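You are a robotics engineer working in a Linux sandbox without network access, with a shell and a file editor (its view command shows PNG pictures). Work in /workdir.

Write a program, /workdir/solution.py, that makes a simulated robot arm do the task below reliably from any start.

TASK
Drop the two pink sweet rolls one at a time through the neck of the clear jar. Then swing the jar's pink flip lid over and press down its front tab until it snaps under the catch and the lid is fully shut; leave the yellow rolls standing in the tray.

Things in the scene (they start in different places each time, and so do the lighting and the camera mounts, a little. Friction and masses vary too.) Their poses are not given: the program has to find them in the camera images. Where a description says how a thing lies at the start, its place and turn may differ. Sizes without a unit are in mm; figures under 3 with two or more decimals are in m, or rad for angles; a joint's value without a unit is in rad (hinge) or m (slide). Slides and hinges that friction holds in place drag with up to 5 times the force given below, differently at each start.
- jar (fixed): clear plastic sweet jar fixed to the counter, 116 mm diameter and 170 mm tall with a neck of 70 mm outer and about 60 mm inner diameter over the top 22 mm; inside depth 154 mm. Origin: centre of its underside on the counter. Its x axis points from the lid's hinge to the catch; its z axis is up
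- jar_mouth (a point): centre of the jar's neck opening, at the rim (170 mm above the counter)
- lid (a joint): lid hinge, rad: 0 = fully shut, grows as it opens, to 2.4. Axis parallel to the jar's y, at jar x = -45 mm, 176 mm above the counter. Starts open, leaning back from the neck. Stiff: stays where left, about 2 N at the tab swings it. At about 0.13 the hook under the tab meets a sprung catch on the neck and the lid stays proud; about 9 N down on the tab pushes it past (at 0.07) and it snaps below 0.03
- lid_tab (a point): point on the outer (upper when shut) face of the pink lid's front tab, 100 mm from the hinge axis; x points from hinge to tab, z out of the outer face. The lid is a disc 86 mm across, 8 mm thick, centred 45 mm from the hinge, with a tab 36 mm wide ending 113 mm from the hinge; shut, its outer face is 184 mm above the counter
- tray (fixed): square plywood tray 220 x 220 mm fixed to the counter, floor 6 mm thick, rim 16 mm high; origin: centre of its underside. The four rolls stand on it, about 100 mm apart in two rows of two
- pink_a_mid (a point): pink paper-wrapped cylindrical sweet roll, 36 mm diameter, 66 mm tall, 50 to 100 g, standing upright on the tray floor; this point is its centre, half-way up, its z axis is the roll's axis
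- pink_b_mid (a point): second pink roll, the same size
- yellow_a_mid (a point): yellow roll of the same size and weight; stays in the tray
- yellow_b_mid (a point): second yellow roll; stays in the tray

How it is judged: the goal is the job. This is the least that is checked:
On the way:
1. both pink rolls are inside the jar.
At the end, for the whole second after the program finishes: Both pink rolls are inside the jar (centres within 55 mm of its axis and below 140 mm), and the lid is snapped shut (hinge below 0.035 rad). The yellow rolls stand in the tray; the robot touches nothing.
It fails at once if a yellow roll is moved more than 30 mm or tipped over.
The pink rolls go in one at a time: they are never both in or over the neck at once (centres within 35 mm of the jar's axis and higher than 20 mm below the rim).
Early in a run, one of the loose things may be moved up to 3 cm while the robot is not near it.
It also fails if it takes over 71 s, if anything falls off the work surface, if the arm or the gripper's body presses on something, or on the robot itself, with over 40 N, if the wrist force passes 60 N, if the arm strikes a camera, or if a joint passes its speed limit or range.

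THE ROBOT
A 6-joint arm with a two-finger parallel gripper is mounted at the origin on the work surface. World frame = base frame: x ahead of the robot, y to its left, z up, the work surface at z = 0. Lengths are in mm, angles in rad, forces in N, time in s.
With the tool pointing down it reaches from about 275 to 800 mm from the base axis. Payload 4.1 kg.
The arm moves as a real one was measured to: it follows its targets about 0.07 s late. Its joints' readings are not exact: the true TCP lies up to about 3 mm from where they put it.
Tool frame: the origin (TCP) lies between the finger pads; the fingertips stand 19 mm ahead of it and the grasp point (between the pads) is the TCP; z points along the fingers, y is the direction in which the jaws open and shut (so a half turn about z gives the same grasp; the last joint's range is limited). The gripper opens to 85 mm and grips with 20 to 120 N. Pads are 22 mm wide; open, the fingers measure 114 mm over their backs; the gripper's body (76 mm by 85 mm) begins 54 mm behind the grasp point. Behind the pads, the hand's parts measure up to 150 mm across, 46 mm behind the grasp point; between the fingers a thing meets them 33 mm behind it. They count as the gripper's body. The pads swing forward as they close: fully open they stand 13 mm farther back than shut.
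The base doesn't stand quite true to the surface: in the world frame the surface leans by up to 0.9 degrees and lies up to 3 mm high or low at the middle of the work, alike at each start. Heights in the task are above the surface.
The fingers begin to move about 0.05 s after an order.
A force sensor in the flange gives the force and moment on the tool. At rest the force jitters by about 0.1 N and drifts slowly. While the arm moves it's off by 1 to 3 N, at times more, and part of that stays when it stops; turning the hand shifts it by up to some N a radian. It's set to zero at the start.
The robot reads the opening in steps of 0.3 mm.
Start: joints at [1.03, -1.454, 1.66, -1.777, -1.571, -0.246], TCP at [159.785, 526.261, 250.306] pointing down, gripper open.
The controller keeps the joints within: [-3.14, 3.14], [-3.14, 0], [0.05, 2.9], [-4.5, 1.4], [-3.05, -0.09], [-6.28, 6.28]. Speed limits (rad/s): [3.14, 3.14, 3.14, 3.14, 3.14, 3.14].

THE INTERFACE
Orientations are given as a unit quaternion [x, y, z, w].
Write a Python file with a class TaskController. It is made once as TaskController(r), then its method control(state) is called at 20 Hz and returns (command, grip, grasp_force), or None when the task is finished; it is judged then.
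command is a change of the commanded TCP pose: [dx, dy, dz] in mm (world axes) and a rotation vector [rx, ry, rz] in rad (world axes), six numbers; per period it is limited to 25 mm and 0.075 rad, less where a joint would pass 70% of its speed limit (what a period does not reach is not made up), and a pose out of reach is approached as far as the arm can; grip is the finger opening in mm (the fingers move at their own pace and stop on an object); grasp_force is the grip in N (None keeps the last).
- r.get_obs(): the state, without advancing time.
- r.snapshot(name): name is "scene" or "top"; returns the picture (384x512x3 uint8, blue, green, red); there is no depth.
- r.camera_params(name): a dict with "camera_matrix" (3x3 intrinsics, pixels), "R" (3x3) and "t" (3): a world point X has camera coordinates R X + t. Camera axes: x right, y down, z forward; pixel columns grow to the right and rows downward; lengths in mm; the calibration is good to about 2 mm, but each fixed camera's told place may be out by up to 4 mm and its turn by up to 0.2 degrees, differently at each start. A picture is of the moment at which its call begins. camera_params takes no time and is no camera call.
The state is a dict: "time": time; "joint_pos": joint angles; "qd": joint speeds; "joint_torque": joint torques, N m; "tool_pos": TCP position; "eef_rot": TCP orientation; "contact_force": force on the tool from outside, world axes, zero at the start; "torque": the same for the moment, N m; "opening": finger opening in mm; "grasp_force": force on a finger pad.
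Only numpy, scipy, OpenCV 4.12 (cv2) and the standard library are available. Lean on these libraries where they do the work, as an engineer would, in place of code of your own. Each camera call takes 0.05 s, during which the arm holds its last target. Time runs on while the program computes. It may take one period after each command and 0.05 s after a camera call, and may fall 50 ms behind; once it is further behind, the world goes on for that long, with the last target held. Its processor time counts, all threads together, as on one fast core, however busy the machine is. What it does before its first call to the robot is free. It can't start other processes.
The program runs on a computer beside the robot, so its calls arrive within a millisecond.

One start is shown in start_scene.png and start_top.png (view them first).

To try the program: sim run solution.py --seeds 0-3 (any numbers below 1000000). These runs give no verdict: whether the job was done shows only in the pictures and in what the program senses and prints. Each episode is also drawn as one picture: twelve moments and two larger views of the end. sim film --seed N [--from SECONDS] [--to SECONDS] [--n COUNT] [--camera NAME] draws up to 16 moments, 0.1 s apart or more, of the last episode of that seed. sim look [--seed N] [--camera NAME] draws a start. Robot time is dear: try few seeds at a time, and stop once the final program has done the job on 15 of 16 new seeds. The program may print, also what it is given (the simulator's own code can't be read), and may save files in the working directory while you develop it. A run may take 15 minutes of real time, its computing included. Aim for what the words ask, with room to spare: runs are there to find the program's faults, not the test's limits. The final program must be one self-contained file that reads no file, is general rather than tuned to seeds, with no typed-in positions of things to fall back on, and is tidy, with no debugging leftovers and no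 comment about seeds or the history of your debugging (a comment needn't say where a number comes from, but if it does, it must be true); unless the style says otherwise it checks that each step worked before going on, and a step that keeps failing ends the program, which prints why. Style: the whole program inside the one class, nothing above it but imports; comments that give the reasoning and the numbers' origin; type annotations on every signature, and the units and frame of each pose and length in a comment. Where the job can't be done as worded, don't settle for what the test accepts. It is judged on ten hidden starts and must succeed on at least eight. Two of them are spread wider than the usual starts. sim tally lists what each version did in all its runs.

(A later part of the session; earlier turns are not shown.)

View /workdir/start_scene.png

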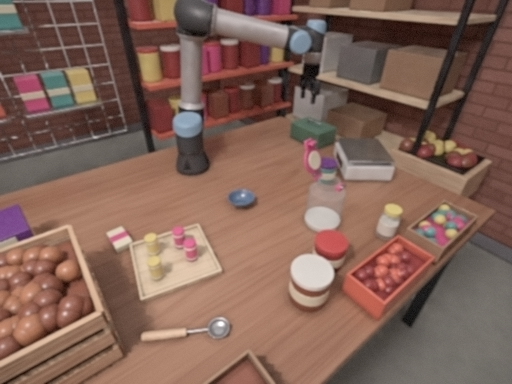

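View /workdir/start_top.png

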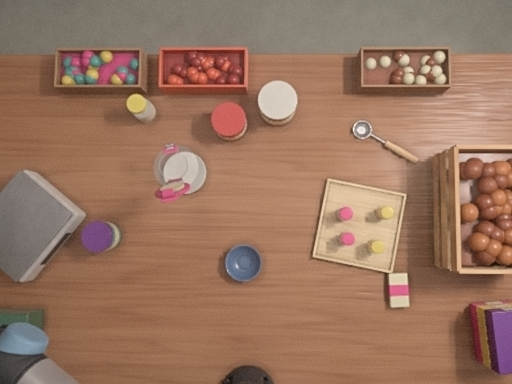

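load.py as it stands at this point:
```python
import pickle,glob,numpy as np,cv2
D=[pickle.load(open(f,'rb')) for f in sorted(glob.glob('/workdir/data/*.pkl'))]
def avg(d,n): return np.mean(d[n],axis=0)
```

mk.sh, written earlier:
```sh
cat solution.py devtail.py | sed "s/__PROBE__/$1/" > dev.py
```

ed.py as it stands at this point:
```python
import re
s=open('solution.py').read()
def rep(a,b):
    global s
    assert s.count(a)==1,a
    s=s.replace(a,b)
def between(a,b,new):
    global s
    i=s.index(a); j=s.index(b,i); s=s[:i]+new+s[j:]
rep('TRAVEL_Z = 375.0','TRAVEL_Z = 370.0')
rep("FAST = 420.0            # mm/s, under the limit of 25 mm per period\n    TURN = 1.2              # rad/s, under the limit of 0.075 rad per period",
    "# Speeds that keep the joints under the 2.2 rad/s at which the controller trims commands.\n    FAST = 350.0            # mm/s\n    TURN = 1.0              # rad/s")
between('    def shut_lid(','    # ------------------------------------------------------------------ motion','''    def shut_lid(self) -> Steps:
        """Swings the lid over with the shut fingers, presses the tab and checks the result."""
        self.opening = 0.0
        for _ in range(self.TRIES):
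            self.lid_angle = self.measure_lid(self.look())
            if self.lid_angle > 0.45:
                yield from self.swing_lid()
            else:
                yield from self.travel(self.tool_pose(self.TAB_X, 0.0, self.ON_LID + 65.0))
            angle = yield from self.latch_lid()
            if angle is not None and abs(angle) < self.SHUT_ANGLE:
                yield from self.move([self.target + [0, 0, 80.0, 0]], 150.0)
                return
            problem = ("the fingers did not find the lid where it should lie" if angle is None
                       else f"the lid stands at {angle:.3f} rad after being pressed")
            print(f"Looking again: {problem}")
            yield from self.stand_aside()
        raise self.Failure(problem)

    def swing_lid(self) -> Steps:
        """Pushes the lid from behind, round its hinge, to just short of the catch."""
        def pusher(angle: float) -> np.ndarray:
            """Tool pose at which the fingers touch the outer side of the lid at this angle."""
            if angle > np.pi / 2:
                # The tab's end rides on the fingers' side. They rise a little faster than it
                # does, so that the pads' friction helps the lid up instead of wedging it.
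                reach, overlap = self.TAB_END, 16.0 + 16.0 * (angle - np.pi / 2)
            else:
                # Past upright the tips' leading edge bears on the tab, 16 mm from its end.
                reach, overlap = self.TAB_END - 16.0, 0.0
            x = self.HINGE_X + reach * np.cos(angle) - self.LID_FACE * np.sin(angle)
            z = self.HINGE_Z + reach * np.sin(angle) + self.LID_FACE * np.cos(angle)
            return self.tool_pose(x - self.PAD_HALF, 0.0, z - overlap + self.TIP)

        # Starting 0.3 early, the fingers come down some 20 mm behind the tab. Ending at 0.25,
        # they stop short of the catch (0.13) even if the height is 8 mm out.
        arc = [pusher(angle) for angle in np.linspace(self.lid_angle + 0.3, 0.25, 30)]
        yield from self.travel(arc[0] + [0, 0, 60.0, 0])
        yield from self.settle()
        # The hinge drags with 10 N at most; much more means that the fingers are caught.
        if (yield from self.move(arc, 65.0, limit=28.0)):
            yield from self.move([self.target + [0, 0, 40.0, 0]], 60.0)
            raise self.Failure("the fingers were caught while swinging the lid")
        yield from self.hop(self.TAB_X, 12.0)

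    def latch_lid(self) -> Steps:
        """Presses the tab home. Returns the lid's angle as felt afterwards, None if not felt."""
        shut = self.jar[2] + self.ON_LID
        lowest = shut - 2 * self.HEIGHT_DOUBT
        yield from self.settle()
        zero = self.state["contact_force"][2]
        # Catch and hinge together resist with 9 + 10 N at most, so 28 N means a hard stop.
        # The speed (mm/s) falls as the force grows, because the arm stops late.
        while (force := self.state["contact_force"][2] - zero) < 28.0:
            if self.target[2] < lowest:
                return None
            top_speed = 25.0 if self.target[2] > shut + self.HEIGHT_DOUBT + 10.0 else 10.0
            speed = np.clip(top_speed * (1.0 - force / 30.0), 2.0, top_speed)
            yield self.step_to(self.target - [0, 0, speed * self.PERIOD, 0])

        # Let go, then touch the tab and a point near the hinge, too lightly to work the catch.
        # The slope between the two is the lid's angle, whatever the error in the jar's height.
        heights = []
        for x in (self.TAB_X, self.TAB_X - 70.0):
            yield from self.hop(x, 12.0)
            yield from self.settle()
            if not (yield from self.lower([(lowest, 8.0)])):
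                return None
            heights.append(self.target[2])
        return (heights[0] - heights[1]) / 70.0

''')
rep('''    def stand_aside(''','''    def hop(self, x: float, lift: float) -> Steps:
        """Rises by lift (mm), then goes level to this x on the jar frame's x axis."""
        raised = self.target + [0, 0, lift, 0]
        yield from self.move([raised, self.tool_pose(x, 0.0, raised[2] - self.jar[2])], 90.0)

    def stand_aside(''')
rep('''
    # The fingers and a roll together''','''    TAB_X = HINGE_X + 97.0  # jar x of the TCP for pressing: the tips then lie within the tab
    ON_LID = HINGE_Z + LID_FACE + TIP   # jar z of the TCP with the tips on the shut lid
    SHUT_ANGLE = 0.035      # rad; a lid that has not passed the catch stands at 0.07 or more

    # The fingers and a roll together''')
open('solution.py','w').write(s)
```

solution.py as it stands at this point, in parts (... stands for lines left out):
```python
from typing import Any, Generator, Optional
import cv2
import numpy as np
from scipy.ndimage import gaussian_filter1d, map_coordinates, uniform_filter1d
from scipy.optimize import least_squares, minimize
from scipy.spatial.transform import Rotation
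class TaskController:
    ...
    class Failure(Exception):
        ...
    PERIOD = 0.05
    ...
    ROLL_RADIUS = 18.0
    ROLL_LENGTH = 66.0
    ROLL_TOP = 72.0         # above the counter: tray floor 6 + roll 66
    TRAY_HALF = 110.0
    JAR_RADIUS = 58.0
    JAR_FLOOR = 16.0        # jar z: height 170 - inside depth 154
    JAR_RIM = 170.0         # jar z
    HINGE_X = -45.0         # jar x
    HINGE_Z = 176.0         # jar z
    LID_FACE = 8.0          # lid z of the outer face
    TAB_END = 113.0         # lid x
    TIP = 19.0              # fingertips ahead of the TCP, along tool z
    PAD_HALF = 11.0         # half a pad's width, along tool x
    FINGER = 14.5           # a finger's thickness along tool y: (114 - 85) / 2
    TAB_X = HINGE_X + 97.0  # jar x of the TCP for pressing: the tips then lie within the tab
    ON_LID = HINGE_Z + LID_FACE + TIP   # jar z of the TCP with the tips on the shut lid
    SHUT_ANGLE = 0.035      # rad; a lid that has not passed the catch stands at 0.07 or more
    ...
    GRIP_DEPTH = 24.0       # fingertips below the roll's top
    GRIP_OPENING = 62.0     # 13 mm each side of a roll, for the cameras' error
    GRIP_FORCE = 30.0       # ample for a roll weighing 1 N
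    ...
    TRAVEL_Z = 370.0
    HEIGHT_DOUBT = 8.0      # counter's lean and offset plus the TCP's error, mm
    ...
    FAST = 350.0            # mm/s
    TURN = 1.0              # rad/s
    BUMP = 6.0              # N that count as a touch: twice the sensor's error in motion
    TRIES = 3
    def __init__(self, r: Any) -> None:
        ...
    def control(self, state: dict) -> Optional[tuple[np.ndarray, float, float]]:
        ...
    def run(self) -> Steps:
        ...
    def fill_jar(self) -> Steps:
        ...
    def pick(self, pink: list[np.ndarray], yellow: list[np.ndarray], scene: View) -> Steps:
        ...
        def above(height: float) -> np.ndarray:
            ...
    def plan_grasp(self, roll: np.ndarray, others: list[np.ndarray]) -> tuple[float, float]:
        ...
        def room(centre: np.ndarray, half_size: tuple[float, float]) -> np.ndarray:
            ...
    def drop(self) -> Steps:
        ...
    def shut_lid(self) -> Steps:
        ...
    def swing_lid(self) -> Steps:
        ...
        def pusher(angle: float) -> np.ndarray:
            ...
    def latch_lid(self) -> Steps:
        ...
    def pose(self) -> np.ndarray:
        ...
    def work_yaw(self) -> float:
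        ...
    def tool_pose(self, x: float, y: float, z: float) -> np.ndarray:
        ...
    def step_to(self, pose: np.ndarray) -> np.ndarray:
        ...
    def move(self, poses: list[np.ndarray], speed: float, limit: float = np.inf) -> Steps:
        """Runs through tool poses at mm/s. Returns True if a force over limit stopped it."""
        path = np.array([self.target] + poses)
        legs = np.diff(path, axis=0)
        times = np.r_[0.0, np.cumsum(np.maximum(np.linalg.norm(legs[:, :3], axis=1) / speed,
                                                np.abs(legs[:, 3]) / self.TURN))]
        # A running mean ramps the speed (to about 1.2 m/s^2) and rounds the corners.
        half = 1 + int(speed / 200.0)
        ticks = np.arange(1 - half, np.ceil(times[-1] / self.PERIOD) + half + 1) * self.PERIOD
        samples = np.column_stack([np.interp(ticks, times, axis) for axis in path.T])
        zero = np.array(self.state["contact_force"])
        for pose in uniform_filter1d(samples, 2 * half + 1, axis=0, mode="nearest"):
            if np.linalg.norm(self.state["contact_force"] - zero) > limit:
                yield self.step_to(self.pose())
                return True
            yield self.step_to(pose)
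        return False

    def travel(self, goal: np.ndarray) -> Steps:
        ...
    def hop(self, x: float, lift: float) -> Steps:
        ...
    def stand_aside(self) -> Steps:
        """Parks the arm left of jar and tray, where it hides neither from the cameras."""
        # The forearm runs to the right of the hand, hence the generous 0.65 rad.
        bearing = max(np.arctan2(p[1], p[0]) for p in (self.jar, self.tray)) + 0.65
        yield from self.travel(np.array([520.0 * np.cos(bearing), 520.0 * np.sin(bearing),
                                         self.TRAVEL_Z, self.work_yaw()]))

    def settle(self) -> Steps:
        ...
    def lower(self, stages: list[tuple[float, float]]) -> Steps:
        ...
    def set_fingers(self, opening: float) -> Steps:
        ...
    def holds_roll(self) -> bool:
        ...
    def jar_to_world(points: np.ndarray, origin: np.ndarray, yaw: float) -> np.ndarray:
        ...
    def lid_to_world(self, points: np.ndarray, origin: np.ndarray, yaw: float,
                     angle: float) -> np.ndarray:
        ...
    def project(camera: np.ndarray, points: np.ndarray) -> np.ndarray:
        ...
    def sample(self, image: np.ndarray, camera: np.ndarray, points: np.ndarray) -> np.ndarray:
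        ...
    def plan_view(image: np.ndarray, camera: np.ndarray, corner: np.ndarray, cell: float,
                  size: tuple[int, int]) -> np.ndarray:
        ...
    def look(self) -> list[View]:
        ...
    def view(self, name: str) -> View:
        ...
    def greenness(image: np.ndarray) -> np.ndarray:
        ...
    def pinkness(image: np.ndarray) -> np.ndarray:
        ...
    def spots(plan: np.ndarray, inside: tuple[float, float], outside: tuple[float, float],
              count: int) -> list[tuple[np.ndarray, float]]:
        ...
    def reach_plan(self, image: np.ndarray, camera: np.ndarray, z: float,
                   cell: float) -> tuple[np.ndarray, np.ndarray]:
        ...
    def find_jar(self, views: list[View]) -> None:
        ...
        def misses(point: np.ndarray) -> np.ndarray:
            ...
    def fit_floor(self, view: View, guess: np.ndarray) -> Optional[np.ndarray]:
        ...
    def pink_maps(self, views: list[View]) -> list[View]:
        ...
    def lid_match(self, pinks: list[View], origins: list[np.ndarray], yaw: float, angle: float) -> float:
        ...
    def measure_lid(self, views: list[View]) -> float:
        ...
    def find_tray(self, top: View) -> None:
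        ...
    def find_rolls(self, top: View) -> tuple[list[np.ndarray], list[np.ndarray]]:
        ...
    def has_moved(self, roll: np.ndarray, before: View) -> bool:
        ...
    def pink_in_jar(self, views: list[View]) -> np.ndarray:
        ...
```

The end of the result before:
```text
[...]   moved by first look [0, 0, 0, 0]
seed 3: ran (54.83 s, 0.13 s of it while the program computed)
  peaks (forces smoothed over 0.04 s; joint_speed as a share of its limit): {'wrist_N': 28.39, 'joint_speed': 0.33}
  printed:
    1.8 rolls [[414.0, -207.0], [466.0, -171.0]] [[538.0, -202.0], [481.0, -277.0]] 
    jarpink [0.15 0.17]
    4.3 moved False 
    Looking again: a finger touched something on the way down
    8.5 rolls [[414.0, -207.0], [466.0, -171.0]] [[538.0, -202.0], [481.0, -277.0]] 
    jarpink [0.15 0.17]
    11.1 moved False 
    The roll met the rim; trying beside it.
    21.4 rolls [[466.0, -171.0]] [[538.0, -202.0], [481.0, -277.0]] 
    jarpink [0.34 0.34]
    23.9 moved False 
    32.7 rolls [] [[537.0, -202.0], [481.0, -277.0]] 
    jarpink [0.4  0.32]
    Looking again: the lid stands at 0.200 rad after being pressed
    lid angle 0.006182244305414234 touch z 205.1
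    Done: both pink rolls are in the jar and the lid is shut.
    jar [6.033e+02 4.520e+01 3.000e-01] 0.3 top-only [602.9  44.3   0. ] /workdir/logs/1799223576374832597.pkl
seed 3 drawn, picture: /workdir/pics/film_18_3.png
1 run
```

```bash
cd /workdir; cat solution.py; awk 'length>105' solution.py
```

```text
from typing import Any, Generator, Optional

import cv2
import numpy as np
from scipy.ndimage import gaussian_filter1d, map_coordinates, uniform_filter1d
from scipy.optimize import least_squares, minimize
from scipy.spatial.transform import Rotation


class TaskController:
    """Puts the two pink rolls into the jar, swings the lid over and snaps it shut.

    Lengths are in mm, angles in rad, forces in N, times in s. Frames:
      world: the robot's base frame.
      jar:   origin under the jar's centre, x from hinge to catch, z up.
      lid:   origin on the hinge axis, x towards the tab, z out of the outer face.
    The tool always points down, so a tool pose is [x, y, z, yaw] of the TCP in the
    world frame, yaw being the heading of the tool's x axis (square to the jaws' travel).
    The job is a generator that yields one command per control period.
    """

    class Failure(Exception):
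        """A step that could not be done; the message says why."""

    Steps = Generator[np.ndarray, None, Any]    # yields commands, returns the step's result
    View = tuple[np.ndarray, np.ndarray]        # BGR picture, 3x4 world-to-pixel matrix

    PERIOD = 0.05

    # Sizes from the task description, mm.
    ROLL_RADIUS = 18.0
    ROLL_LENGTH = 66.0
    ROLL_TOP = 72.0         # above the counter: tray floor 6 + roll 66
    TRAY_HALF = 110.0
    JAR_RADIUS = 58.0
    JAR_FLOOR = 16.0        # jar z: height 170 - inside depth 154
    JAR_RIM = 170.0         # jar z
    HINGE_X = -45.0         # jar x
    HINGE_Z = 176.0         # jar z
    LID_FACE = 8.0          # lid z of the outer face
    TAB_END = 113.0         # lid x
    TIP = 19.0              # fingertips ahead of the TCP, along tool z
    PAD_HALF = 11.0         # half a pad's width, along tool x
    FINGER = 14.5           # a finger's thickness along tool y: (114 - 85) / 2
    TAB_X = HINGE_X + 97.0  # jar x of the TCP for pressing: the tips then lie within the tab
    ON_LID = HINGE_Z + LID_FACE + TIP   # jar z of the TCP with the tips on the shut lid
    SHUT_ANGLE = 0.035      # rad; a lid that has not passed the catch stands at 0.07 or more

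    # The fingers and a roll together (65 mm) are wider than the neck (60 mm), so only the
    # roll's top is held and the rest of it goes down the neck before it is let go.
    GRIP_DEPTH = 24.0       # fingertips below the roll's top
    GRIP_OPENING = 62.0     # 13 mm each side of a roll, for the cameras' error
    GRIP_FORCE = 30.0       # ample for a roll weighing 1 N
    # World z of the TCP in transit: a held roll's foot (61 lower) clears an upright lid (289).
    TRAVEL_Z = 370.0
    HEIGHT_DOUBT = 8.0      # counter's lean and offset plus the TCP's error, mm

    # Speeds that keep the joints under the 2.2 rad/s at which the controller trims commands.
    FAST = 350.0            # mm/s
    TURN = 1.0              # rad/s
    BUMP = 6.0              # N that count as a touch: twice the sensor's error in motion
    TRIES = 3

    def __init__(self, r: Any) -> None:
        self.robot = r
        self.state: dict = {}
        self.target = np.zeros(4)       # commanded tool pose, world
        self.opening = self.GRIP_OPENING
        self.jar = np.zeros(3)          # origin of the jar frame, world
        self.jar_yaw = 0.0              # heading of the jar's x axis, world
        self.jar_seen: list[np.ndarray] = []    # jar origin as each camera sees it, world
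        self.lid_angle = 0.0            # of the hinge, as last seen
        self.tray = np.zeros(3)         # world x, y and heading, as the top camera sees them
        self.job = self.run()

    def control(self, state: dict) -> Optional[tuple[np.ndarray, float, float]]:
        """Advances the job by one period; None once it is done or given up."""
        self.state = state
        try:
            return next(self.job), self.opening, self.GRIP_FORCE
        except StopIteration:
            print("Done: both pink rolls are in the jar and the lid is shut.")
        except self.Failure as why:
            print(f"Stopped at {state['time']:.1f} s: {why}")
        return None

    # ------------------------------------------------------------------ the job

    def run(self) -> Steps:
        """The whole job. Jar and tray are fixed, so they are located only once."""
        self.target = self.pose()
        views = self.look()
        self.find_jar(views)
        self.find_tray(views[0])
        yield from self.fill_jar()
        yield from self.shut_lid()

    def fill_jar(self) -> Steps:
        """Moves pink rolls from the tray to the jar until none is left."""
        delivered = setbacks = 0
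        while True:
            # A fresh look before every pick, since a roll may have been moved meanwhile.
            yield from self.stand_aside()
            views = self.look()
            pink, yellow = self.find_rolls(views[0])
            if not delivered:
                empty = self.pink_in_jar(views)
            if len(pink) != 2 - delivered or len(yellow) != 2:
                problem = (f"the tray shows {len(pink)} pink and {len(yellow)} yellow rolls "
                           f"after {delivered} went into the jar")
            elif delivered and np.max(self.pink_in_jar(views) - empty) < 0.03:
                problem = "no pink roll shows inside the jar after a drop"
            elif not pink:
                return
            else:
                problem = yield from self.pick(pink, yellow, views[1])
            if problem is None:
                yield from self.drop()
                delivered += 1
                continue
            setbacks += 1
            if setbacks > self.TRIES:
                raise self.Failure(problem)
            print(f"Looking again: {problem}")

    def pick(self, pink: list[np.ndarray], yellow: list[np.ndarray], scene: View) -> Steps:
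        """Grips one of the pink rolls (world, centres of the tops). Returns None or the problem."""
        plans = [(*self.plan_grasp(roll, [o for o in pink + yellow if o is not roll]), roll)
                 for roll in pink]
        _, yaw, roll = max(plans, key=lambda plan: plan[0])
        level = roll[2] + self.TIP      # TCP z with the fingertips level with the roll's top

        def above(height: float) -> np.ndarray:
            """Tool pose with the fingertips this far over the roll's top."""
            return np.array([roll[0], roll[1], level + height, yaw])

        self.opening = self.GRIP_OPENING
        yield from self.travel(above(60.0))
        if self.has_moved(roll, scene):
            return "the roll was moved during the approach"
        yield from self.move([above(self.HEIGHT_DOUBT)], 150.0)
        yield from self.settle()
        # Slow only where a finger could land on a roll's top.
        if (yield from self.lower([(level - self.HEIGHT_DOUBT, 20.0),
                                   (level - self.GRIP_DEPTH, 50.0)])):
            return "a finger touched something on the way down"
        yield from self.set_fingers(0.0)
        if not self.holds_roll():
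            width = self.state["opening"]
            yield from self.set_fingers(self.GRIP_OPENING)
            return f"the fingers closed to {width:.0f} mm, not on a roll"
        return None

    def plan_grasp(self, roll: np.ndarray, others: list[np.ndarray]) -> tuple[float, float]:
        """Returns the merit (mm of room) and the tool yaw of the best grasp of a roll (world)."""
        turns = np.linspace(-np.pi / 2, np.pi / 2, 37)
        yaws = self.work_yaw() + turns

        def room(centre: np.ndarray, half_size: tuple[float, float]) -> np.ndarray:
            """Level distance from a world point to a box (tool x, y) round the TCP, per yaw."""
            dx, dy = centre[:2] - roll[:2]
            local = np.c_[dx * np.cos(yaws) + dy * np.sin(yaws),
                          dy * np.cos(yaws) - dx * np.sin(yaws)]
            return np.linalg.norm(np.maximum(np.abs(local) - half_size, 0.0), axis=1)

        # Only the fingers come down to the other rolls; the whole hand passes jar and lid.
        fingers = (self.PAD_HALF + 3.0, self.GRIP_OPENING / 2 + self.FINGER)
        hand = (38.0, 75.0)
        lid = self.lid_to_world(np.array([[45.0, -43, 0], [45, 43, 0], [self.TAB_END, 0, 0]]),
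                                self.jar, self.jar_yaw, self.lid_angle)
        gaps = ([room(other, fingers) - self.ROLL_RADIUS for other in others]
                + [room(self.jar, hand) - self.JAR_RADIUS] + [room(p, hand) for p in lid])
        # Given 25 mm of room, keep to the yaw of the drop: an error common to roll and jar
        # then cancels along tool x, where the jaws do not centre the roll.
        merit = np.minimum(np.min(gaps, axis=0), 25.0) - 4.0 * np.abs(turns)
        return float(merit.max()), float(yaws[merit.argmax()])

    def drop(self) -> Steps:
        """Carries the held roll to the jar, lowers it into the neck and lets go."""
        hang = self.ROLL_LENGTH - self.GRIP_DEPTH + self.TIP    # roll's foot below the TCP
        level = self.JAR_RIM + hang     # jar z of the TCP with the foot level with the rim
        clear = level + self.HEIGHT_DOUBT + 2.0
        release = self.JAR_RIM + self.TIP + self.HEIGHT_DOUBT + 4.0     # tips just over the rim
        yield from self.travel(self.tool_pose(0.0, 0.0, clear))
        # The neck leaves 12 mm round the roll. Should the roll still meet the rim, a ring of
        # tries 9 mm out (jar x, y) extends that to about 19 mm.
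        ring = [(9.0 * np.cos(a), 9.0 * np.sin(a)) for a in np.radians([90, 270, 30, 210, 150, 330])]
        for x, y in [(0.0, 0.0)] + ring:
            yield from self.move([self.tool_pose(x, y, self.target[2] - self.jar[2])], 60.0)
            yield from self.settle()
            if not self.holds_roll():
                raise self.Failure("the roll slipped out of the fingers")
            if not (yield from self.lower([(self.jar[2] + level - self.HEIGHT_DOUBT, 16.0),
                                           (self.jar[2] + release, 35.0)])):
                yield from self.set_fingers(self.GRIP_OPENING)
                return
            print("The roll met the rim; trying beside it.")
            yield from self.move([self.target + [0, 0, 8.0, 0]], 60.0)
        raise self.Failure("the roll meets the rim wherever it is lowered")

    def shut_lid(self) -> Steps:
        """Swings the lid over with the shut fingers, presses the tab and checks the result."""
        self.opening = 0.0
        for _ in range(self.TRIES):
            self.lid_angle = self.measure_lid(self.look())
            if self.lid_angle > 0.45:
                yield from self.swing_lid()
            else:
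                yield from self.travel(self.tool_pose(self.TAB_X, 0.0, self.ON_LID + 65.0))
            angle = yield from self.latch_lid()
            if angle is not None and abs(angle) < self.SHUT_ANGLE:
                yield from self.move([self.target + [0, 0, 80.0, 0]], 150.0)
                return
            problem = ("the fingers did not find the lid where it should lie" if angle is None
                       else f"the lid stands at {angle:.3f} rad after being pressed")
            print(f"Looking again: {problem}")
            yield from self.stand_aside()
        raise self.Failure(problem)

    def swing_lid(self) -> Steps:
        """Pushes the lid from behind, round its hinge, to just short of the catch."""
        def pusher(angle: float) -> np.ndarray:
            """Tool pose at which the fingers touch the outer side of the lid at this angle."""
            if angle > np.pi / 2:
                # The tab's end rides on the fingers' side. They rise a little faster than it
                # does, so that the pads' friction helps the lid up instead of wedging it.
                reach, overlap = self.TAB_END, 16.0 + 16.0 * (angle - np.pi / 2)
            else:
                # Past upright the tips' leading edge bears on the tab, 16 mm from its end.
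                reach, overlap = self.TAB_END - 16.0, 0.0
            x = self.HINGE_X + reach * np.cos(angle) - self.LID_FACE * np.sin(angle)
            z = self.HINGE_Z + reach * np.sin(angle) + self.LID_FACE * np.cos(angle)
            return self.tool_pose(x - self.PAD_HALF, 0.0, z - overlap + self.TIP)

        # Starting 0.3 early, the fingers come down some 20 mm behind the tab. Ending at 0.25,
        # they stop short of the catch (0.13) even if the height is 8 mm out.
        arc = [pusher(angle) for angle in np.linspace(self.lid_angle + 0.3, 0.25, 30)]
        yield from self.travel(arc[0] + [0, 0, 60.0, 0])
        yield from self.settle()
        # The hinge drags with 10 N at most; much more means that the fingers are caught.
        if (yield from self.move(arc, 65.0, limit=28.0)):
            yield from self.move([self.target + [0, 0, 40.0, 0]], 60.0)
            raise self.Failure("the fingers were caught while swinging the lid")
        yield from self.hop(self.TAB_X, 12.0)

    def latch_lid(self) -> Steps:
        """Presses the tab home. Returns the lid's angle as felt afterwards, None if not felt."""
        shut = self.jar[2] + self.ON_LID
        lowest = shut - 2 * self.HEIGHT_DOUBT
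        yield from self.settle()
        zero = self.state["contact_force"][2]
        # Catch and hinge together resist with 9 + 10 N at most, so 28 N means a hard stop.
        # The speed (mm/s) falls as the force grows, because the arm stops late.
        while (force := self.state["contact_force"][2] - zero) < 28.0:
            if self.target[2] < lowest:
                return None
            top_speed = 25.0 if self.target[2] > shut + self.HEIGHT_DOUBT + 10.0 else 10.0
            speed = np.clip(top_speed * (1.0 - force / 30.0), 2.0, top_speed)
            yield self.step_to(self.target - [0, 0, speed * self.PERIOD, 0])

        # Let go, then touch the tab and a point near the hinge, too lightly to work the catch.
        # The slope between the two is the lid's angle, whatever the error in the jar's height.
        heights = []
        for x in (self.TAB_X, self.TAB_X - 70.0):
            yield from self.hop(x, 12.0)
            yield from self.settle()
            if not (yield from self.lower([(lowest, 8.0)])):
                return None
            heights.append(self.target[2])
        return (heights[0] - heights[1]) / 70.0

    # ------------------------------------------------------------------ motion

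    def pose(self) -> np.ndarray:
        """The measured tool pose, its yaw taken on the turn nearest to the commanded one."""
        x_axis = Rotation.from_quat(self.state["eef_rot"]).apply([1.0, 0.0, 0.0])
        turn = np.arctan2(x_axis[1], x_axis[0]) - self.target[3]
        return np.r_[self.state["tool_pos"], self.target[3] + (turn + np.pi) % (2 * np.pi) - np.pi]

    def work_yaw(self) -> float:
        """Tool yaw at the jar: jaws parallel to the hinge, so the hand's slim side faces the lid."""
        return (self.jar_yaw + np.pi / 2) % np.pi - np.pi / 2
< truncated lines 283-342 >
... yield from self.move([goal], 100.0)
        raise self.Failure(f"the arm cannot reach {np.round(self.target[:3])}")

    def lower(self, stages: list[tuple[float, float]]) -> Steps:
        """Goes down through (world z, mm/s) stages. Returns True if a touch stopped it."""
        zero = self.state["contact_force"][2]
        for z, speed in stages:
            while self.target[2] > z + 1e-6:
                yield self.step_to(self.target - [0, 0, min(speed * self.PERIOD, self.target[2] - z), 0])
                if self.state["contact_force"][2] - zero > self.BUMP:
                    # Take back the lead that the target has over the lagging arm.
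                    yield self.step_to(np.r_[self.target[:2], self.pose()[2], self.target[3]])
                    return True
        return False

    def set_fingers(self, opening: float) -> Steps:
        """Orders an opening (mm) and waits until the fingers stand still."""
        self.opening = opening
        readings = []
        while len(readings) < 5 or (np.ptp(readings[-3:]) > 0.4 and len(readings) < 40):
            yield np.zeros(6)
            readings.append(self.state["opening"])

    def holds_roll(self) -> bool:
        """Whether the fingers stand a roll's diameter apart; the pads give by a mm or two."""
        return abs(self.state["opening"] - 2 * self.ROLL_RADIUS) < 4.0

    # ------------------------------------------------------------------ geometry

    @staticmethod
    def jar_to_world(points: np.ndarray, origin: np.ndarray, yaw: float) -> np.ndarray:
        """Jar-frame points in the world, for a jar at origin (world) with this heading."""
        return origin + Rotation.from_rotvec([0.0, 0.0, yaw]).apply(points)

    def lid_to_world(self, points: np.ndarray, origin: np.ndarray, yaw: float,
                     angle: float) -> np.ndarray:
        """Lid-frame points in the world, for such a jar with its lid open by angle."""
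        swung = Rotation.from_rotvec([0.0, -angle, 0.0]).apply(points)
        return self.jar_to_world(swung + [self.HINGE_X, 0.0, self.HINGE_Z], origin, yaw)

    @staticmethod
    def project(camera: np.ndarray, points: np.ndarray) -> np.ndarray:
        """Pixel (column, row) of world points."""
        scaled = points @ camera[:, :3].T + camera[:, 3]
        return scaled[..., :2] / scaled[..., 2:]

    def sample(self, image: np.ndarray, camera: np.ndarray, points: np.ndarray) -> np.ndarray:
        """Values of a one-channel image at world points."""
        pixels = self.project(camera, points)
        return map_coordinates(image, [pixels[..., 1], pixels[..., 0]], order=1, mode="nearest")

    @staticmethod
    def plan_view(image: np.ndarray, camera: np.ndarray, corner: np.ndarray, cell: float,
                  size: tuple[int, int]) -> np.ndarray:
        """A level plane seen square on: pixel (column, row) is corner + cell * (x, y), world."""
        to_world = np.array([[cell, 0, corner[0]], [0, cell, corner[1]], [0, 0, corner[2]], [0, 0, 1]])
        return cv2.warpPerspective(image, camera @ to_world, size, borderMode=cv2.BORDER_REPLICATE,
                                   flags=cv2.INTER_LINEAR | cv2.WARP_INVERSE_MAP)

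    # ------------------------------------------------------------------ vision

    def look(self) -> list[View]:
        """Takes the top and the scene view, in that order."""
        return [self.view("top"), self.view("scene")]

    def view(self, name: str) -> View:
        """One camera's picture with its calibration."""
        params = self.robot.camera_params(name)
        camera = np.asarray(params["camera_matrix"]) @ np.c_[params["R"], params["t"]]
        return self.robot.snapshot(name).astype(np.float32), camera

    @staticmethod
    def greenness(image: np.ndarray) -> np.ndarray:
        """A tint that shadows leave alone. It ranks pink < counter < plywood < yellow."""
        blue, green, red = cv2.split(image)
        return (2 * green - red - blue) / (blue + green + red + 10.0)

    @staticmethod
    def pinkness(image: np.ndarray) -> np.ndarray:
        """0 to 1. Pink has more blue than green (unlike wood), more red than blue (unlike purple)."""
        blue, green, red = cv2.split(image)
        total = blue + green + red + 10.0
        return np.clip(np.minimum((blue - green) / total + 0.03, (red - blue) / total) / 0.1, 0, 1)

    @staticmethod
    def spots(plan: np.ndarray, inside: tuple[float, float], outside: tuple[float, float],
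              count: int) -> list[tuple[np.ndarray, float]]:
        """The best round spots as (pixel, contrast of one band of radii over another, in pixels)."""
        reach = int(outside[1]) + 1
        radius = np.hypot(*np.mgrid[-reach:reach + 1, -reach:reach + 1])
        plus, minus = ((radius >= low) & (radius <= high) for low, high in (inside, outside))
        contrast = cv2.filter2D(plan, -1, (plus / plus.sum() - minus / minus.sum()).astype(np.float32))
        found = []
        for _ in range(count):
            _, best, _, pixel = cv2.minMaxLoc(contrast)
            found.append((np.array(pixel, float), best))
            cv2.circle(contrast, pixel, int(1.5 * inside[1]), -1e6, cv2.FILLED)
        return found

    def reach_plan(self, image: np.ndarray, camera: np.ndarray, z: float,
                   cell: float) -> tuple[np.ndarray, np.ndarray]:
        """Plan view, at world z, of the counter ahead of the robot, and its corner (world)."""
        corner = np.array([100.0, -700.0, z])
        return self.plan_view(image, camera, corner, cell, (int(850 / cell), int(1400 / cell))), corner

    def find_jar(self, views: list[View]) -> None:
        """Finds the jar by its white floor; the pink lid tells it from other white discs."""
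        image, camera = views[0]
        cell = 3.0
        plan, corner = self.reach_plan(image.min(axis=2), camera, self.JAR_FLOOR, cell)
        pinks = self.pink_maps(views)
        candidates = []
        for pixel, _ in self.spots(plan, (45 / cell, 58 / cell), (62 / cell, 72 / cell), 5):
            origin = np.r_[corner[:2] + cell * pixel, 0.0]
            fits = [(self.lid_match(pinks, [origin] * 2, yaw, angle), yaw, angle, origin)
                    for yaw in np.arange(-np.pi, np.pi, 0.15) for angle in (1.7, 1.9, 2.1, 2.3)]
            candidates.append(max(fits, key=lambda fit: fit[0]))
        _, yaw, angle, origin = max(candidates, key=lambda fit: fit[0])

        # Each camera has its own error, so the lid is fitted on the floor as that camera sees it.
        from_top = self.fit_floor(views[0], origin)
        if from_top is None:
            raise self.Failure("the jar's floor is not in view")
        # Other jars may hide the floor from the scene camera; the top one then has to do alone.
        from_side = self.fit_floor(views[1], from_top)
        if from_side is None or np.linalg.norm(from_side - from_top) > 18.0:
            from_side = from_top
        self.jar_seen = [from_top, from_side]
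        fit = minimize(lambda p: -self.lid_match(pinks, self.jar_seen, *p), [yaw, angle],
                       method="Nelder-Mead",
                       options={"initial_simplex": [[yaw, angle], [yaw + 0.1, angle], [yaw, angle + 0.1]],
                                "xatol": 0.003, "fatol": 0.003})
        if -fit.fun < 0.25:
            raise self.Failure("no jar with an open pink lid is in view")
        self.jar_yaw, self.lid_angle = fit.x

        # Fuse the two lines of sight and the counter's height: each is good to some 3 mm.
        floor = np.array([0.0, 0.0, self.JAR_FLOOR])
        sights = [seen + floor + np.linalg.solve(camera[:, :3], camera[:, 3])
                  for seen, (_, camera) in zip(self.jar_seen, views)]

        def misses(point: np.ndarray) -> np.ndarray:
            """Offsets (mm) of a trial jar origin from both lines of sight and from z = 0."""
            return np.concatenate([np.cross(point - seen, sight / np.linalg.norm(sight))
                                   for seen, sight in zip(self.jar_seen, sights)] + [point[2:]])

        self.jar = least_squares(misses, origin).x

    def fit_floor(self, view: View, guess: np.ndarray) -> Optional[np.ndarray]:
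        """Jar origin (world, z = 0) from its white floor's outline; None if under 40% shows."""
        white, camera = view[0].min(axis=2), view[1]
        radius = 60.0       # the floor's outline as measured in the pictures, blur included
        bearings = np.linspace(0, 2 * np.pi, 90, endpoint=False)
        spokes = np.c_[np.cos(bearings), np.sin(bearings), np.zeros(90)]
        centre = guess[:2]
        for band in (16.0, 8.0, 5.0):
            radii = np.arange(radius - band, radius + band, 0.25)
            points = np.r_[centre, self.JAR_FLOOR] + spokes[:, None] * radii[:, None]
            fall = -gaussian_filter1d(self.sample(white, camera, points), 5, order=1, mode="nearest")
            edge = points[np.arange(90), fall.argmax(axis=1), :2]
            edge = edge[fall.max(axis=1) > 0.4 * np.median(fall.max(axis=1))]
            # A robust loss, because the lid or a neighbour hides part of the outline.
            fit = least_squares(lambda c: np.linalg.norm(edge - c, axis=1) - radius, centre,
                                loss="cauchy", f_scale=band / 6)
            centre = fit.x
        return np.r_[centre, 0.0] if np.sum(np.abs(fit.fun) < 2.0) >= 36 else None

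    def pink_maps(self, views: list[View]) -> list[View]:
        """The views' pinkness, blurred a little so that fits to it are smooth."""
        return [(cv2.GaussianBlur(self.pinkness(image), (0, 0), 1.0), camera) for image, camera in views]

    def lid_match(self, pinks: list[View], origins: list[np.ndarray], yaw: float, angle: float) -> float:
        """How pink (0 to 1) the views are where a jar's lid rim, tab and catch would be."""
        bearings = np.linspace(0, 2 * np.pi, 24, endpoint=False)
        # Lid frame: the pink rim round the cream seal, and the tab. Jar frame: the catch's
        # bracket. The seal's size and the bracket's place were read from the pictures.
        rim = np.c_[45 + 37 * np.cos(bearings), 37 * np.sin(bearings), np.full(24, 3.0)]
        tab = np.array([[x, y, 4.0] for x in (94.0, 106.0) for y in (-12.0, 0.0, 12.0)])
        catch = np.array([[41.0, y, 160.0] for y in (-10.0, 0.0, 10.0)])
        points = np.r_[self.lid_to_world(np.r_[rim, tab], np.zeros(3), yaw, angle),
                       self.jar_to_world(catch, np.zeros(3), yaw)]
        weights = np.r_[np.full(24, 0.4 / 24), np.full(6, 0.4 / 6), np.full(3, 0.2 / 3)]
        return float(np.mean([self.sample(pink, camera, points + origin) @ weights
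                              for (pink, camera), origin in zip(pinks, origins)]))

    def measure_lid(self, views: list[View]) -> float:
        """The lid's angle, to about 0.05 rad, once the jar has been found."""
        pinks = self.pink_maps(views)
        return float(max(np.arange(0.0, 2.45, 0.025),
                         key=lambda angle: self.lid_match(pinks, self.jar_seen, self.jar_yaw, angle)))

    def find_tray(self, top: View) -> None:
        """Finds the tray as a plywood-tinted square that stands out from the counter round it."""
        cell = 4.0
        plan, corner = self.reach_plan(self.greenness(top[0]), top[1], 10.0, cell)
        # Plywood is about 0.05 greener than the counter; clipping keeps gaudier things from winning.
        plan = np.clip((plan - np.median(plan)) / 0.04, 0.0, 1.0)
        x, y = np.mgrid[-45:46, -45:46][::-1] * cell
        fits = []
        for yaw in np.arange(0.0, np.pi / 2, 0.1):
            extent = np.maximum(np.abs(x * np.cos(yaw) + y * np.sin(yaw)),
                                np.abs(y * np.cos(yaw) - x * np.sin(yaw)))
            plus = extent < self.TRAY_HALF
            minus = ~plus & (extent < self.TRAY_HALF + 16.0)
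            kernel = (plus / plus.sum() - minus / minus.sum()).astype(np.float32)
            _, best, _, pixel = cv2.minMaxLoc(cv2.filter2D(plan, -1, kernel))
            fits.append((best, *(corner[:2] + cell * np.array(pixel)), yaw))
        best, *place = max(fits)
        if best < 0.25:
            raise self.Failure("the tray is not in view")
        self.tray = np.array(place)

    def find_rolls(self, top: View) -> tuple[list[np.ndarray], list[np.ndarray]]:
        """Centres of the tops (world) of the pink and of the yellow rolls standing in the tray."""
        corner = np.r_[self.tray[:2] - 170.0, self.ROLL_TOP]
        plan = self.plan_view(self.greenness(top[0]), top[1], corner, 1.0, (340, 340))
        inside = np.zeros(plan.shape, np.uint8)
        square = ((170, 170), (2 * self.TRAY_HALF,) * 2, np.degrees(self.tray[2]))
        # The rolls' tops lie nearer the camera than the tray does: shift its outline to suit.
        eye = -np.linalg.solve(top[1][:, :3], top[1][:, 3])
        shift = (eye[:2] - self.tray[:2]) * self.ROLL_TOP / eye[2]
        cv2.fillConvexPoly(inside, (cv2.boxPoints(square) + shift).astype(np.int32), 1)
        plan = np.where(inside, plan - np.median(plan[inside > 0]), 0.0).astype(np.float32)
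        # The top camera's error is much the same here as at the jar, where it is known better.
        correction = np.r_[self.jar[:2] - self.jar_seen[0][:2], 0.0]
        found = []
        # Against the plywood, pink tops measure about -0.25 and yellow ones +0.06.
        for sign, least in ((-1.0, 0.10), (1.0, 0.025)):
            spots = self.spots(np.maximum(sign * plan, 0.0), (0.0, self.ROLL_RADIUS), (22.0, 28.0), 2)
            found.append([corner + np.r_[pixel, 0.0] + correction
                          for pixel, contrast in spots if contrast > least])
        return found[0], found[1]

    def has_moved(self, roll: np.ndarray, before: View) -> bool:
        """Whether the roll (world) has shifted in the scene view, which sees under the hand."""
        column, row = self.project(before[1], roll - [0, 0, 15.0]).astype(int)
        old, new = (cv2.getRectSubPix(self.pinkness(image), (size, size), (int(column), int(row)))
                    for image, size in ((before[0], 21), (self.view("scene")[0], 41)))
        _, match, _, pixel = cv2.minMaxLoc(cv2.matchTemplate(new, old, cv2.TM_CCOEFF_NORMED))
        # Unmoved, the old patch fits in the middle of the new one; a pixel is about 3 mm.
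        return match < 0.6 or pixel != (10, 10)

    def pink_in_jar(self, views: list[View]) -> np.ndarray:
        """Mean pinkness, per view, of the part of the jar where a dropped roll comes to rest."""
        x, y, z = np.mgrid[-42:43:6, -42:43:6, 24:70:6].reshape(3, -1)
        points = np.c_[x, y, z][np.hypot(x, y) < 43]    # jar frame, its heading being immaterial
        return np.array([self.sample(self.pinkness(image), camera, points + seen).mean()
                         for (image, camera), seen in zip(views, self.jar_seen)])
                       options={"initial_simplex": [[yaw, angle], [yaw + 0.1, angle], [yaw, angle + 0.1]],
```

```bash
cd /workdir; cat > ed4.py <<'E'
exec(open('ed.py').read().split("rep('TRAVEL_Z")[0])
rep("match < 0.6 or","match < 0.8 or")
rep('''"""The lid's angle, to about 0.05 rad, once the jar has been found."""''','''"""The lid's angle (rad) as seen: good for swinging it, too coarse to tell if it is shut."""''')
rep("        self.opening = self.GRIP_OPENING\n        self.jar =","        self.opening = self.GRIP_OPENING    # commanded finger opening, mm\n        self.jar =")
rep("""                yield from self.move([self.target + [0, 0, 80.0, 0]], 150.0)
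""","""                print(f"The lid is felt to lie at {angle:.3f} rad.")
                yield from self.move([self.target + [0, 0, 80.0, 0]], 150.0)
""")
rep("            if self.lid_angle > 0.45:\n","            if self.lid_angle > 0.45:       # any lower, a straight press does it\n")
rep("        # Only the fingers come down to the other rolls; the whole hand passes jar and lid.\n",
    "        # Only the fingers come down to the other rolls; the whole hand (76 by 150 mm) passes\n        # the jar and the lid, here its disc's two sides and its tab's end (lid frame).\n")
rep("        # The forearm runs to the right of the hand, hence the generous 0.65 rad.\n",
    "        # The forearm runs to the right of the hand, hence the generous 0.65 rad. The hand\n        # waits 520 mm from the base axis, in the middle of its reach.\n")
rep("        corner = np.array([100.0, -700.0, z])\n","        # World x 100 to 950 and y -700 to 700 mm: about all that the top camera sees of it.\n        corner = np.array([100.0, -700.0, z])\n")
rep("        shut = self.jar[2] + self.ON_LID\n","        shut = self.jar[2] + self.ON_LID    # world z of the TCP on the shut lid\n")
rep("# TCP z with the fingertips level","# world z of the TCP with the tips level")
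rep('''        fit = minimize(lambda p: -self.lid_match(pinks, self.jar_seen, *p), [yaw, angle],
                       method="Nelder-Mead",
                       options={"initial_simplex": [[yaw, angle], [yaw + 0.1, angle], [yaw, angle + 0.1]],
                                "xatol": 0.003, "fatol": 0.003})
        if -fit.fun < 0.25:
''','''        simplex = [[yaw, angle], [yaw + 0.1, angle], [yaw, angle + 0.1]]
        fit = minimize(lambda p: -self.lid_match(pinks, self.jar_seen, *p), simplex[0],
                       method="Nelder-Mead",
                       options={"initial_simplex": simplex, "xatol": 0.003, "fatol": 0.003})
        if -fit.fun < 0.25:     # a real lid scores 0.5 to 0.75
''')
rep("        cell = 3.0\n","        cell = 3.0      # mm per pixel of the plan view, near the camera's own\n")
rep("        cell = 4.0\n","        cell = 4.0      # mm per pixel of the plan view\n")
rep("        candidates = []\n","        candidates = []\n        # Five bright discs of the floor's size are tried, each with every heading of a lid.\n")
rep("        for band in (16.0, 8.0, 5.0):\n","        for band in (16.0, 8.0, 5.0):       # mm searched each side of the expected outline\n")
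rep("        corner = np.r_[self.tray[:2] - 170.0","        # A 340 mm square round the tray, at 1 mm per pixel and level with the rolls' tops.\n        corner = np.r_[self.tray[:2] - 170.0")
rep("    def swing_lid(self) -> Steps:\n        \"\"\"Pushes the lid from behind, round its hinge, to just short of the catch.\"\"\"\n","    def swing_lid(self) -> Steps:\n        \"\"\"Pushes the lid from behind, round its hinge, to just short of the catch.\"\"\"\n\n")
rep("            x = self.HINGE_X + reach","            # The point of contact, in the jar frame.\n            x = self.HINGE_X + reach")
rep("(to about 1.2 m/s^2)","(over 0.15 to 0.25 s)")
open('solution.py','w').write(s)
E
python3 ed4.py; sim run solution.py --seeds 100-103
```

```text
seed 100: ran (42.3 s, 0.15 s of it while the program computed)
  peaks (forces smoothed over 0.04 s; joint_speed as a share of its limit): {'wrist_N': 29.42, 'joint_speed': 0.46}
  printed:
    The lid is felt to lie at -0.001 rad.
    Done: both pink rolls are in the jar and the lid is shut.
seed 101: ran (43.6 s, 0.15 s of it while the program computed)
  peaks (forces smoothed over 0.04 s; joint_speed as a share of its limit): {'wrist_N': 29.41, 'joint_speed': 0.32}
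  printed:
    The lid is felt to lie at 0.007 rad.
    Done: both pink rolls are in the jar and the lid is shut.
seed 102: ran (41.95 s, 0.15 s of it while the program computed)
  peaks (forces smoothed over 0.04 s; joint_speed as a share of its limit): {'wrist_N': 28.25, 'joint_speed': 0.48}
  printed:
    The lid is felt to lie at 0.006 rad.
    Done: both pink rolls are in the jar and the lid is shut.
seed 103: ran (43.36 s, 0.16 s of it while the program computed)
  peaks (forces smoothed over 0.04 s; joint_speed as a share of its limit): {'wrist_N': 30.29, 'joint_speed': 0.29}
  printed:
    The lid is felt to lie at 0.007 rad.
    Done: both pink rolls are in the jar and the lid is shut.
seed 100 drawn, picture: /workdir/pics/film_22_100.png
seed 101 drawn, picture: /workdir/pics/film_22_101.png
seed 102 drawn, picture: /workdir/pics/film_22_102.png
seed 103 drawn, picture: /workdir/pics/film_22_103.png
4 run
```

```bash
cd /workdir; sim run solution.py --seeds 104-107 | grep -v drawn; cat > ends.py <<'E'
import cv2,glob,sys,numpy as np
ims=[]
for s in range(int(sys.argv[1]),int(sys.argv[2])+1):
    im=cv2.imread(sorted(glob.glob('pics/film_*_%d.png'%s))[-1])[675:,600:][150:390,170:500]
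    im=cv2.resize(im,None,fx=1.5,fy=1.5,interpolation=cv2.INTER_CUBIC); cv2.putText(im,str(s),(5,22),0,.8,(0,255,255),2); ims.append(im)
cv2.imwrite('ends.png',np.vstack([np.hstack(ims[i:i+4]) for i in range(0,len(ims),4)]))
E
python3 ends.py 100 107
```

View /workdir/ends.png

```text
seed 104: ran (43.56 s, 0.16 s of it while the program computed)
  peaks (forces smoothed over 0.04 s; joint_speed as a share of its limit): {'wrist_N': 28.47, 'joint_speed': 0.46}
  printed:
    The lid is felt to lie at 0.004 rad.
    Done: both pink rolls are in the jar and the lid is shut.
seed 105: ran (42.86 s, 0.16 s of it while the program computed)
  peaks (forces smoothed over 0.04 s; joint_speed as a share of its limit): {'wrist_N': 29.29, 'joint_speed': 0.31}
  printed:
    The lid is felt to lie at 0.006 rad.
    Done: both pink rolls are in the jar and the lid is shut.
seed 106: ran (42.76 s, 0.16 s of it while the program computed)
  peaks (forces smoothed over 0.04 s; joint_speed as a share of its limit): {'wrist_N': 28.55, 'joint_speed': 0.32}
  printed:
    The lid is felt to lie at 0.003 rad.
    Done: both pink rolls are in the jar and the lid is shut.
seed 107: ran (42.39 s, 0.14 s of it while the program computed)
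  peaks (forces smoothed over 0.04 s; joint_speed as a share of its limit): {'wrist_N': 30.2, 'joint_speed': 0.37}
  printed:
    The lid is felt to lie at 0.006 rad.
    Done: both pink rolls are in the jar and the lid is shut.
4 run
```

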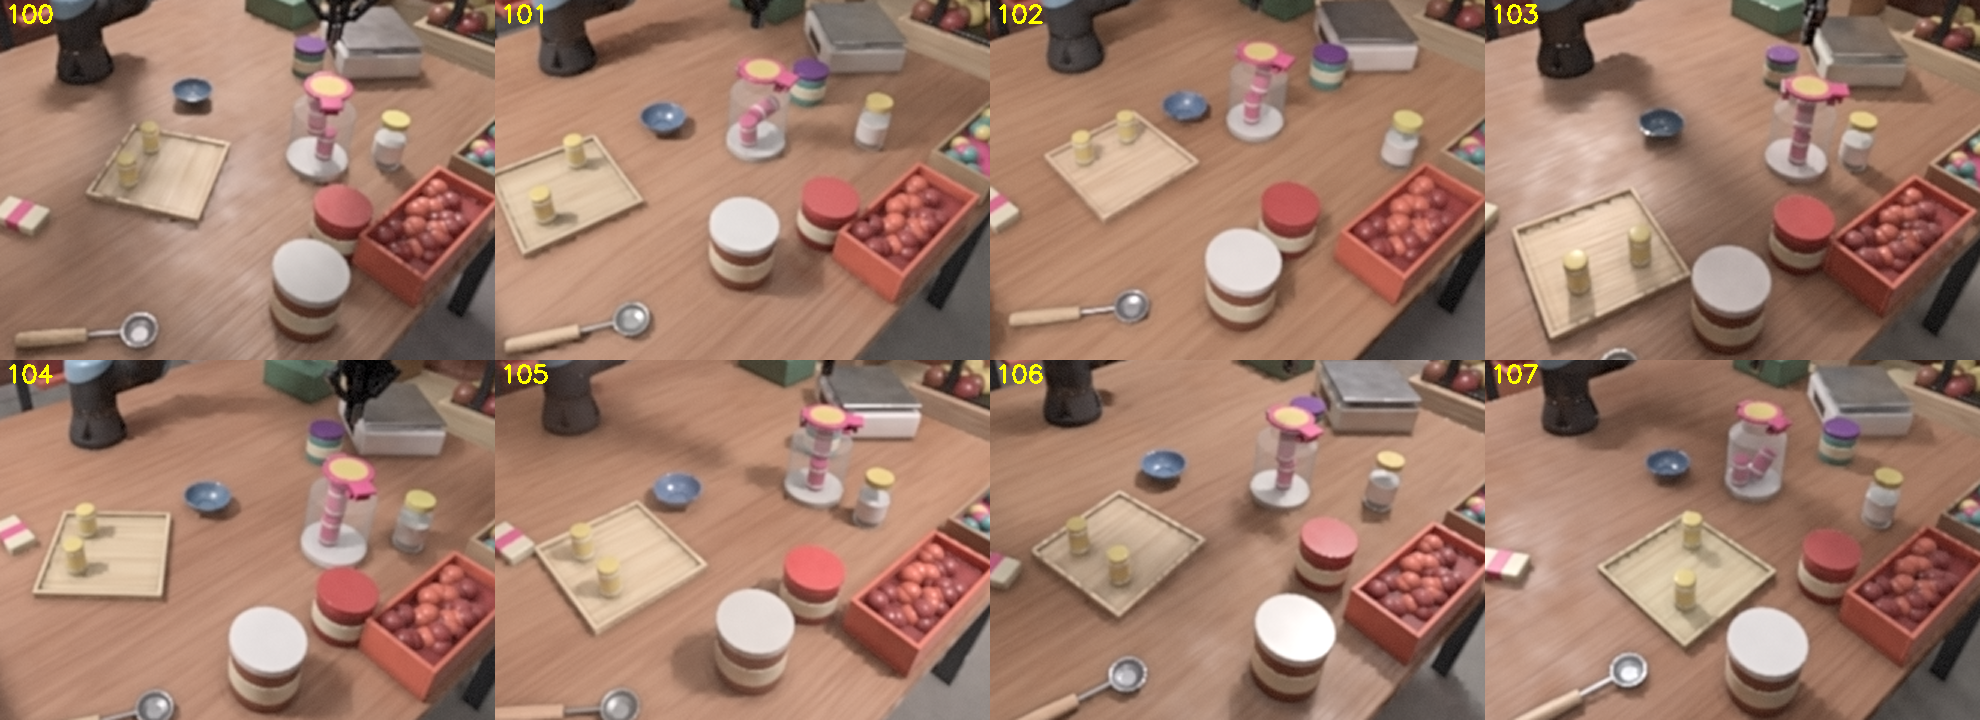

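```bash
cd /workdir; sim run solution.py --seeds 108-111 | grep -v drawn; sim run solution.py --seeds 112-115 | grep -v drawn; python3 ends.py 108 115
```

View /workdir/ends.png

```text
seed 108: ran (43.06 s, 0.16 s of it while the program computed)
  peaks (forces smoothed over 0.04 s; joint_speed as a share of its limit): {'wrist_N': 29.29, 'joint_speed': 0.28}
  printed:
    The lid is felt to lie at 0.006 rad.
    Done: both pink rolls are in the jar and the lid is shut.
seed 109: ran (43.65 s, 0.15 s of it while the program computed)
  peaks (forces smoothed over 0.04 s; joint_speed as a share of its limit): {'wrist_N': 29.95, 'joint_speed': 0.33}
  printed:
    The lid is felt to lie at 0.004 rad.
    Done: both pink rolls are in the jar and the lid is shut.
seed 110: ran (43.61 s, 0.16 s of it while the program computed)
  peaks (forces smoothed over 0.04 s; joint_speed as a share of its limit): {'wrist_N': 28.88, 'joint_speed': 0.32}
  printed:
    The lid is felt to lie at 0.005 rad.
    Done: both pink rolls are in the jar and the lid is shut.
seed 111: ran (42.36 s, 0.16 s of it while the program computed)
  peaks (forces smoothed over 0.04 s; joint_speed as a share of its limit): {'wrist_N': 29.83, 'joint_speed': 0.33}
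  printed:
    The lid is felt to lie at 0.005 rad.
    Done: both pink rolls are in the jar and the lid is shut.
4 run
seed 112: ran (42.83 s, 0.12 s of it while the program computed)
  peaks (forces smoothed over 0.04 s; joint_speed as a share of its limit): {'wrist_N': 28.91, 'joint_speed': 0.5}
  printed:
    The lid is felt to lie at -0.000 rad.
    Done: both pink rolls are in the jar and the lid is shut.
seed 113: ran (43.64 s, 0.14 s of it while the program computed)
  peaks (forces smoothed over 0.04 s; joint_speed as a share of its limit): {'wrist_N': 30.09, 'joint_speed': 0.29}
  printed:
    The lid is felt to lie at 0.007 rad.
    Done: both pink rolls are in the jar and the lid is shut.
seed 114: ran (42.68 s, 0.13 s of it while the program computed)
  peaks (forces smoothed over 0.04 s; joint_speed as a share of its limit): {'wrist_N': 28.35, 'joint_speed': 0.49}
  printed:
    The lid is felt to lie at 0.005 rad.
    Done: both pink rolls are in the jar and the lid is shut.
seed 115: ran (41.11 s, 0.16 s of it while the program computed)
  peaks (forces smoothed over 0.04 s; joint_speed as a share of its limit): {'wrist_N': 28.59, 'joint_speed': 0.32}
  printed:
    The lid is felt to lie at 0.006 rad.
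    Done: both pink rolls are in the jar and the lid is shut.
4 run
```

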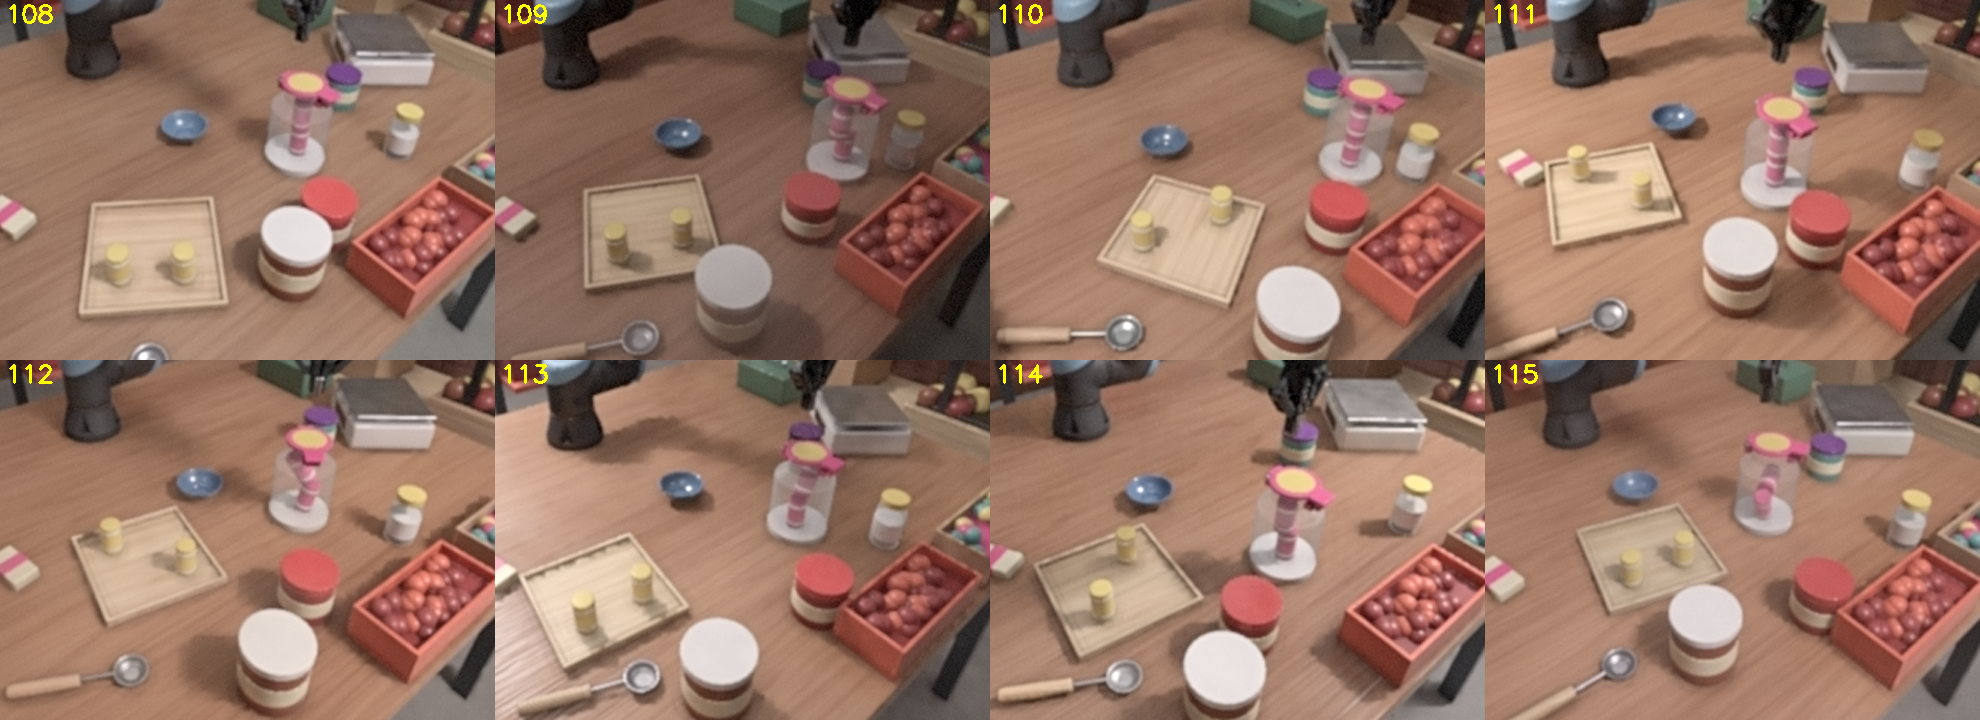

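```bash
cd /workdir; cat > off5.py <<'E'
from load import *
import solution
hit={m:[] for m in (0,8,15,30)}
class R:
    def __init__(s,d): s.d=d; s.over=None
    def snapshot(s,n): return s.d[n][0] if s.over is None else s.over
    def camera_params(s,n): return s.d[n+'_p']
for d in D:
    r=R(d); c=solution.TaskController(r); v=c.look(); c.find_jar(v); c.find_tray(v[0]); P=v[1][1]
    for roll in c.find_rolls(v[0])[0]:
        # cut the roll out of a second frame and paste it where a shift would put it
        im=d['scene'][1]; a=np.linspace(0,6.28,16); pts=np.vstack([roll+np.c_[23*np.cos(a),23*np.sin(a),0*a+z] for z in (2,-66)])
        m=np.zeros(im.shape[:2],'uint8'); cv2.fillConvexPoly(m,cv2.convexHull(c.project(P,pts).round().astype('int32')),1)
        bg=im.copy(); bg[m>0]=np.median(im[(cv2.dilate(m,np.ones((9,9)))-m)>0],0)
        for mm in hit:
            for t in np.arange(0,6.28,.785):
                s=c.project(P,roll+mm*np.r_[np.cos(t),np.sin(t),0])-c.project(P,roll); M=np.c_[np.eye(2),s]
                r.over=np.where(cv2.warpAffine(m,M,(512,384))[...,None]>0,cv2.warpAffine(im,M,(512,384)),bg)
                hit[mm].append(c.has_moved(roll,v[1]))
print({k:round(np.mean(v),2) for k,v in hit.items()})
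E
python3 off5.py; sim tally; mkdir -p dev; mv ed*.py off*.py p1.py p2.py fk.py tr.py load.py grab.py dev.py devtail.py fault.py mk.sh ends.* m_*.png data logs dev/; rm -rf __pycache__; ls
```

```text
{0: np.float64(0.0), 8: np.float64(1.0), 15: np.float64(1.0), 30: np.float64(1.0)}
version 1, grab.py: 1 runs, on seeds 0; peak wrist force 0 N, highest fall 0 mm
version 2, grab.py: 11 runs, on seeds 1-11; peak wrist force 0 N, highest fall 0 mm
version 3, dev.py: 1 runs, on seeds 0; peak wrist force 30 N, highest fall 100 mm
version 4, dev.py: 4 runs, on seeds 1,4,9-10; peak wrist force 30 N, highest fall 98 mm
version 5, fault.py: 1 runs, on seeds 3; peak wrist force 28 N, highest fall 100 mm
version 6, solution.py as it stands: 16 runs, on seeds 100-115; peak wrist force 30 N, highest fall 100 mm
dev
pics
solution.py
start_scene.png
start_top.png
```

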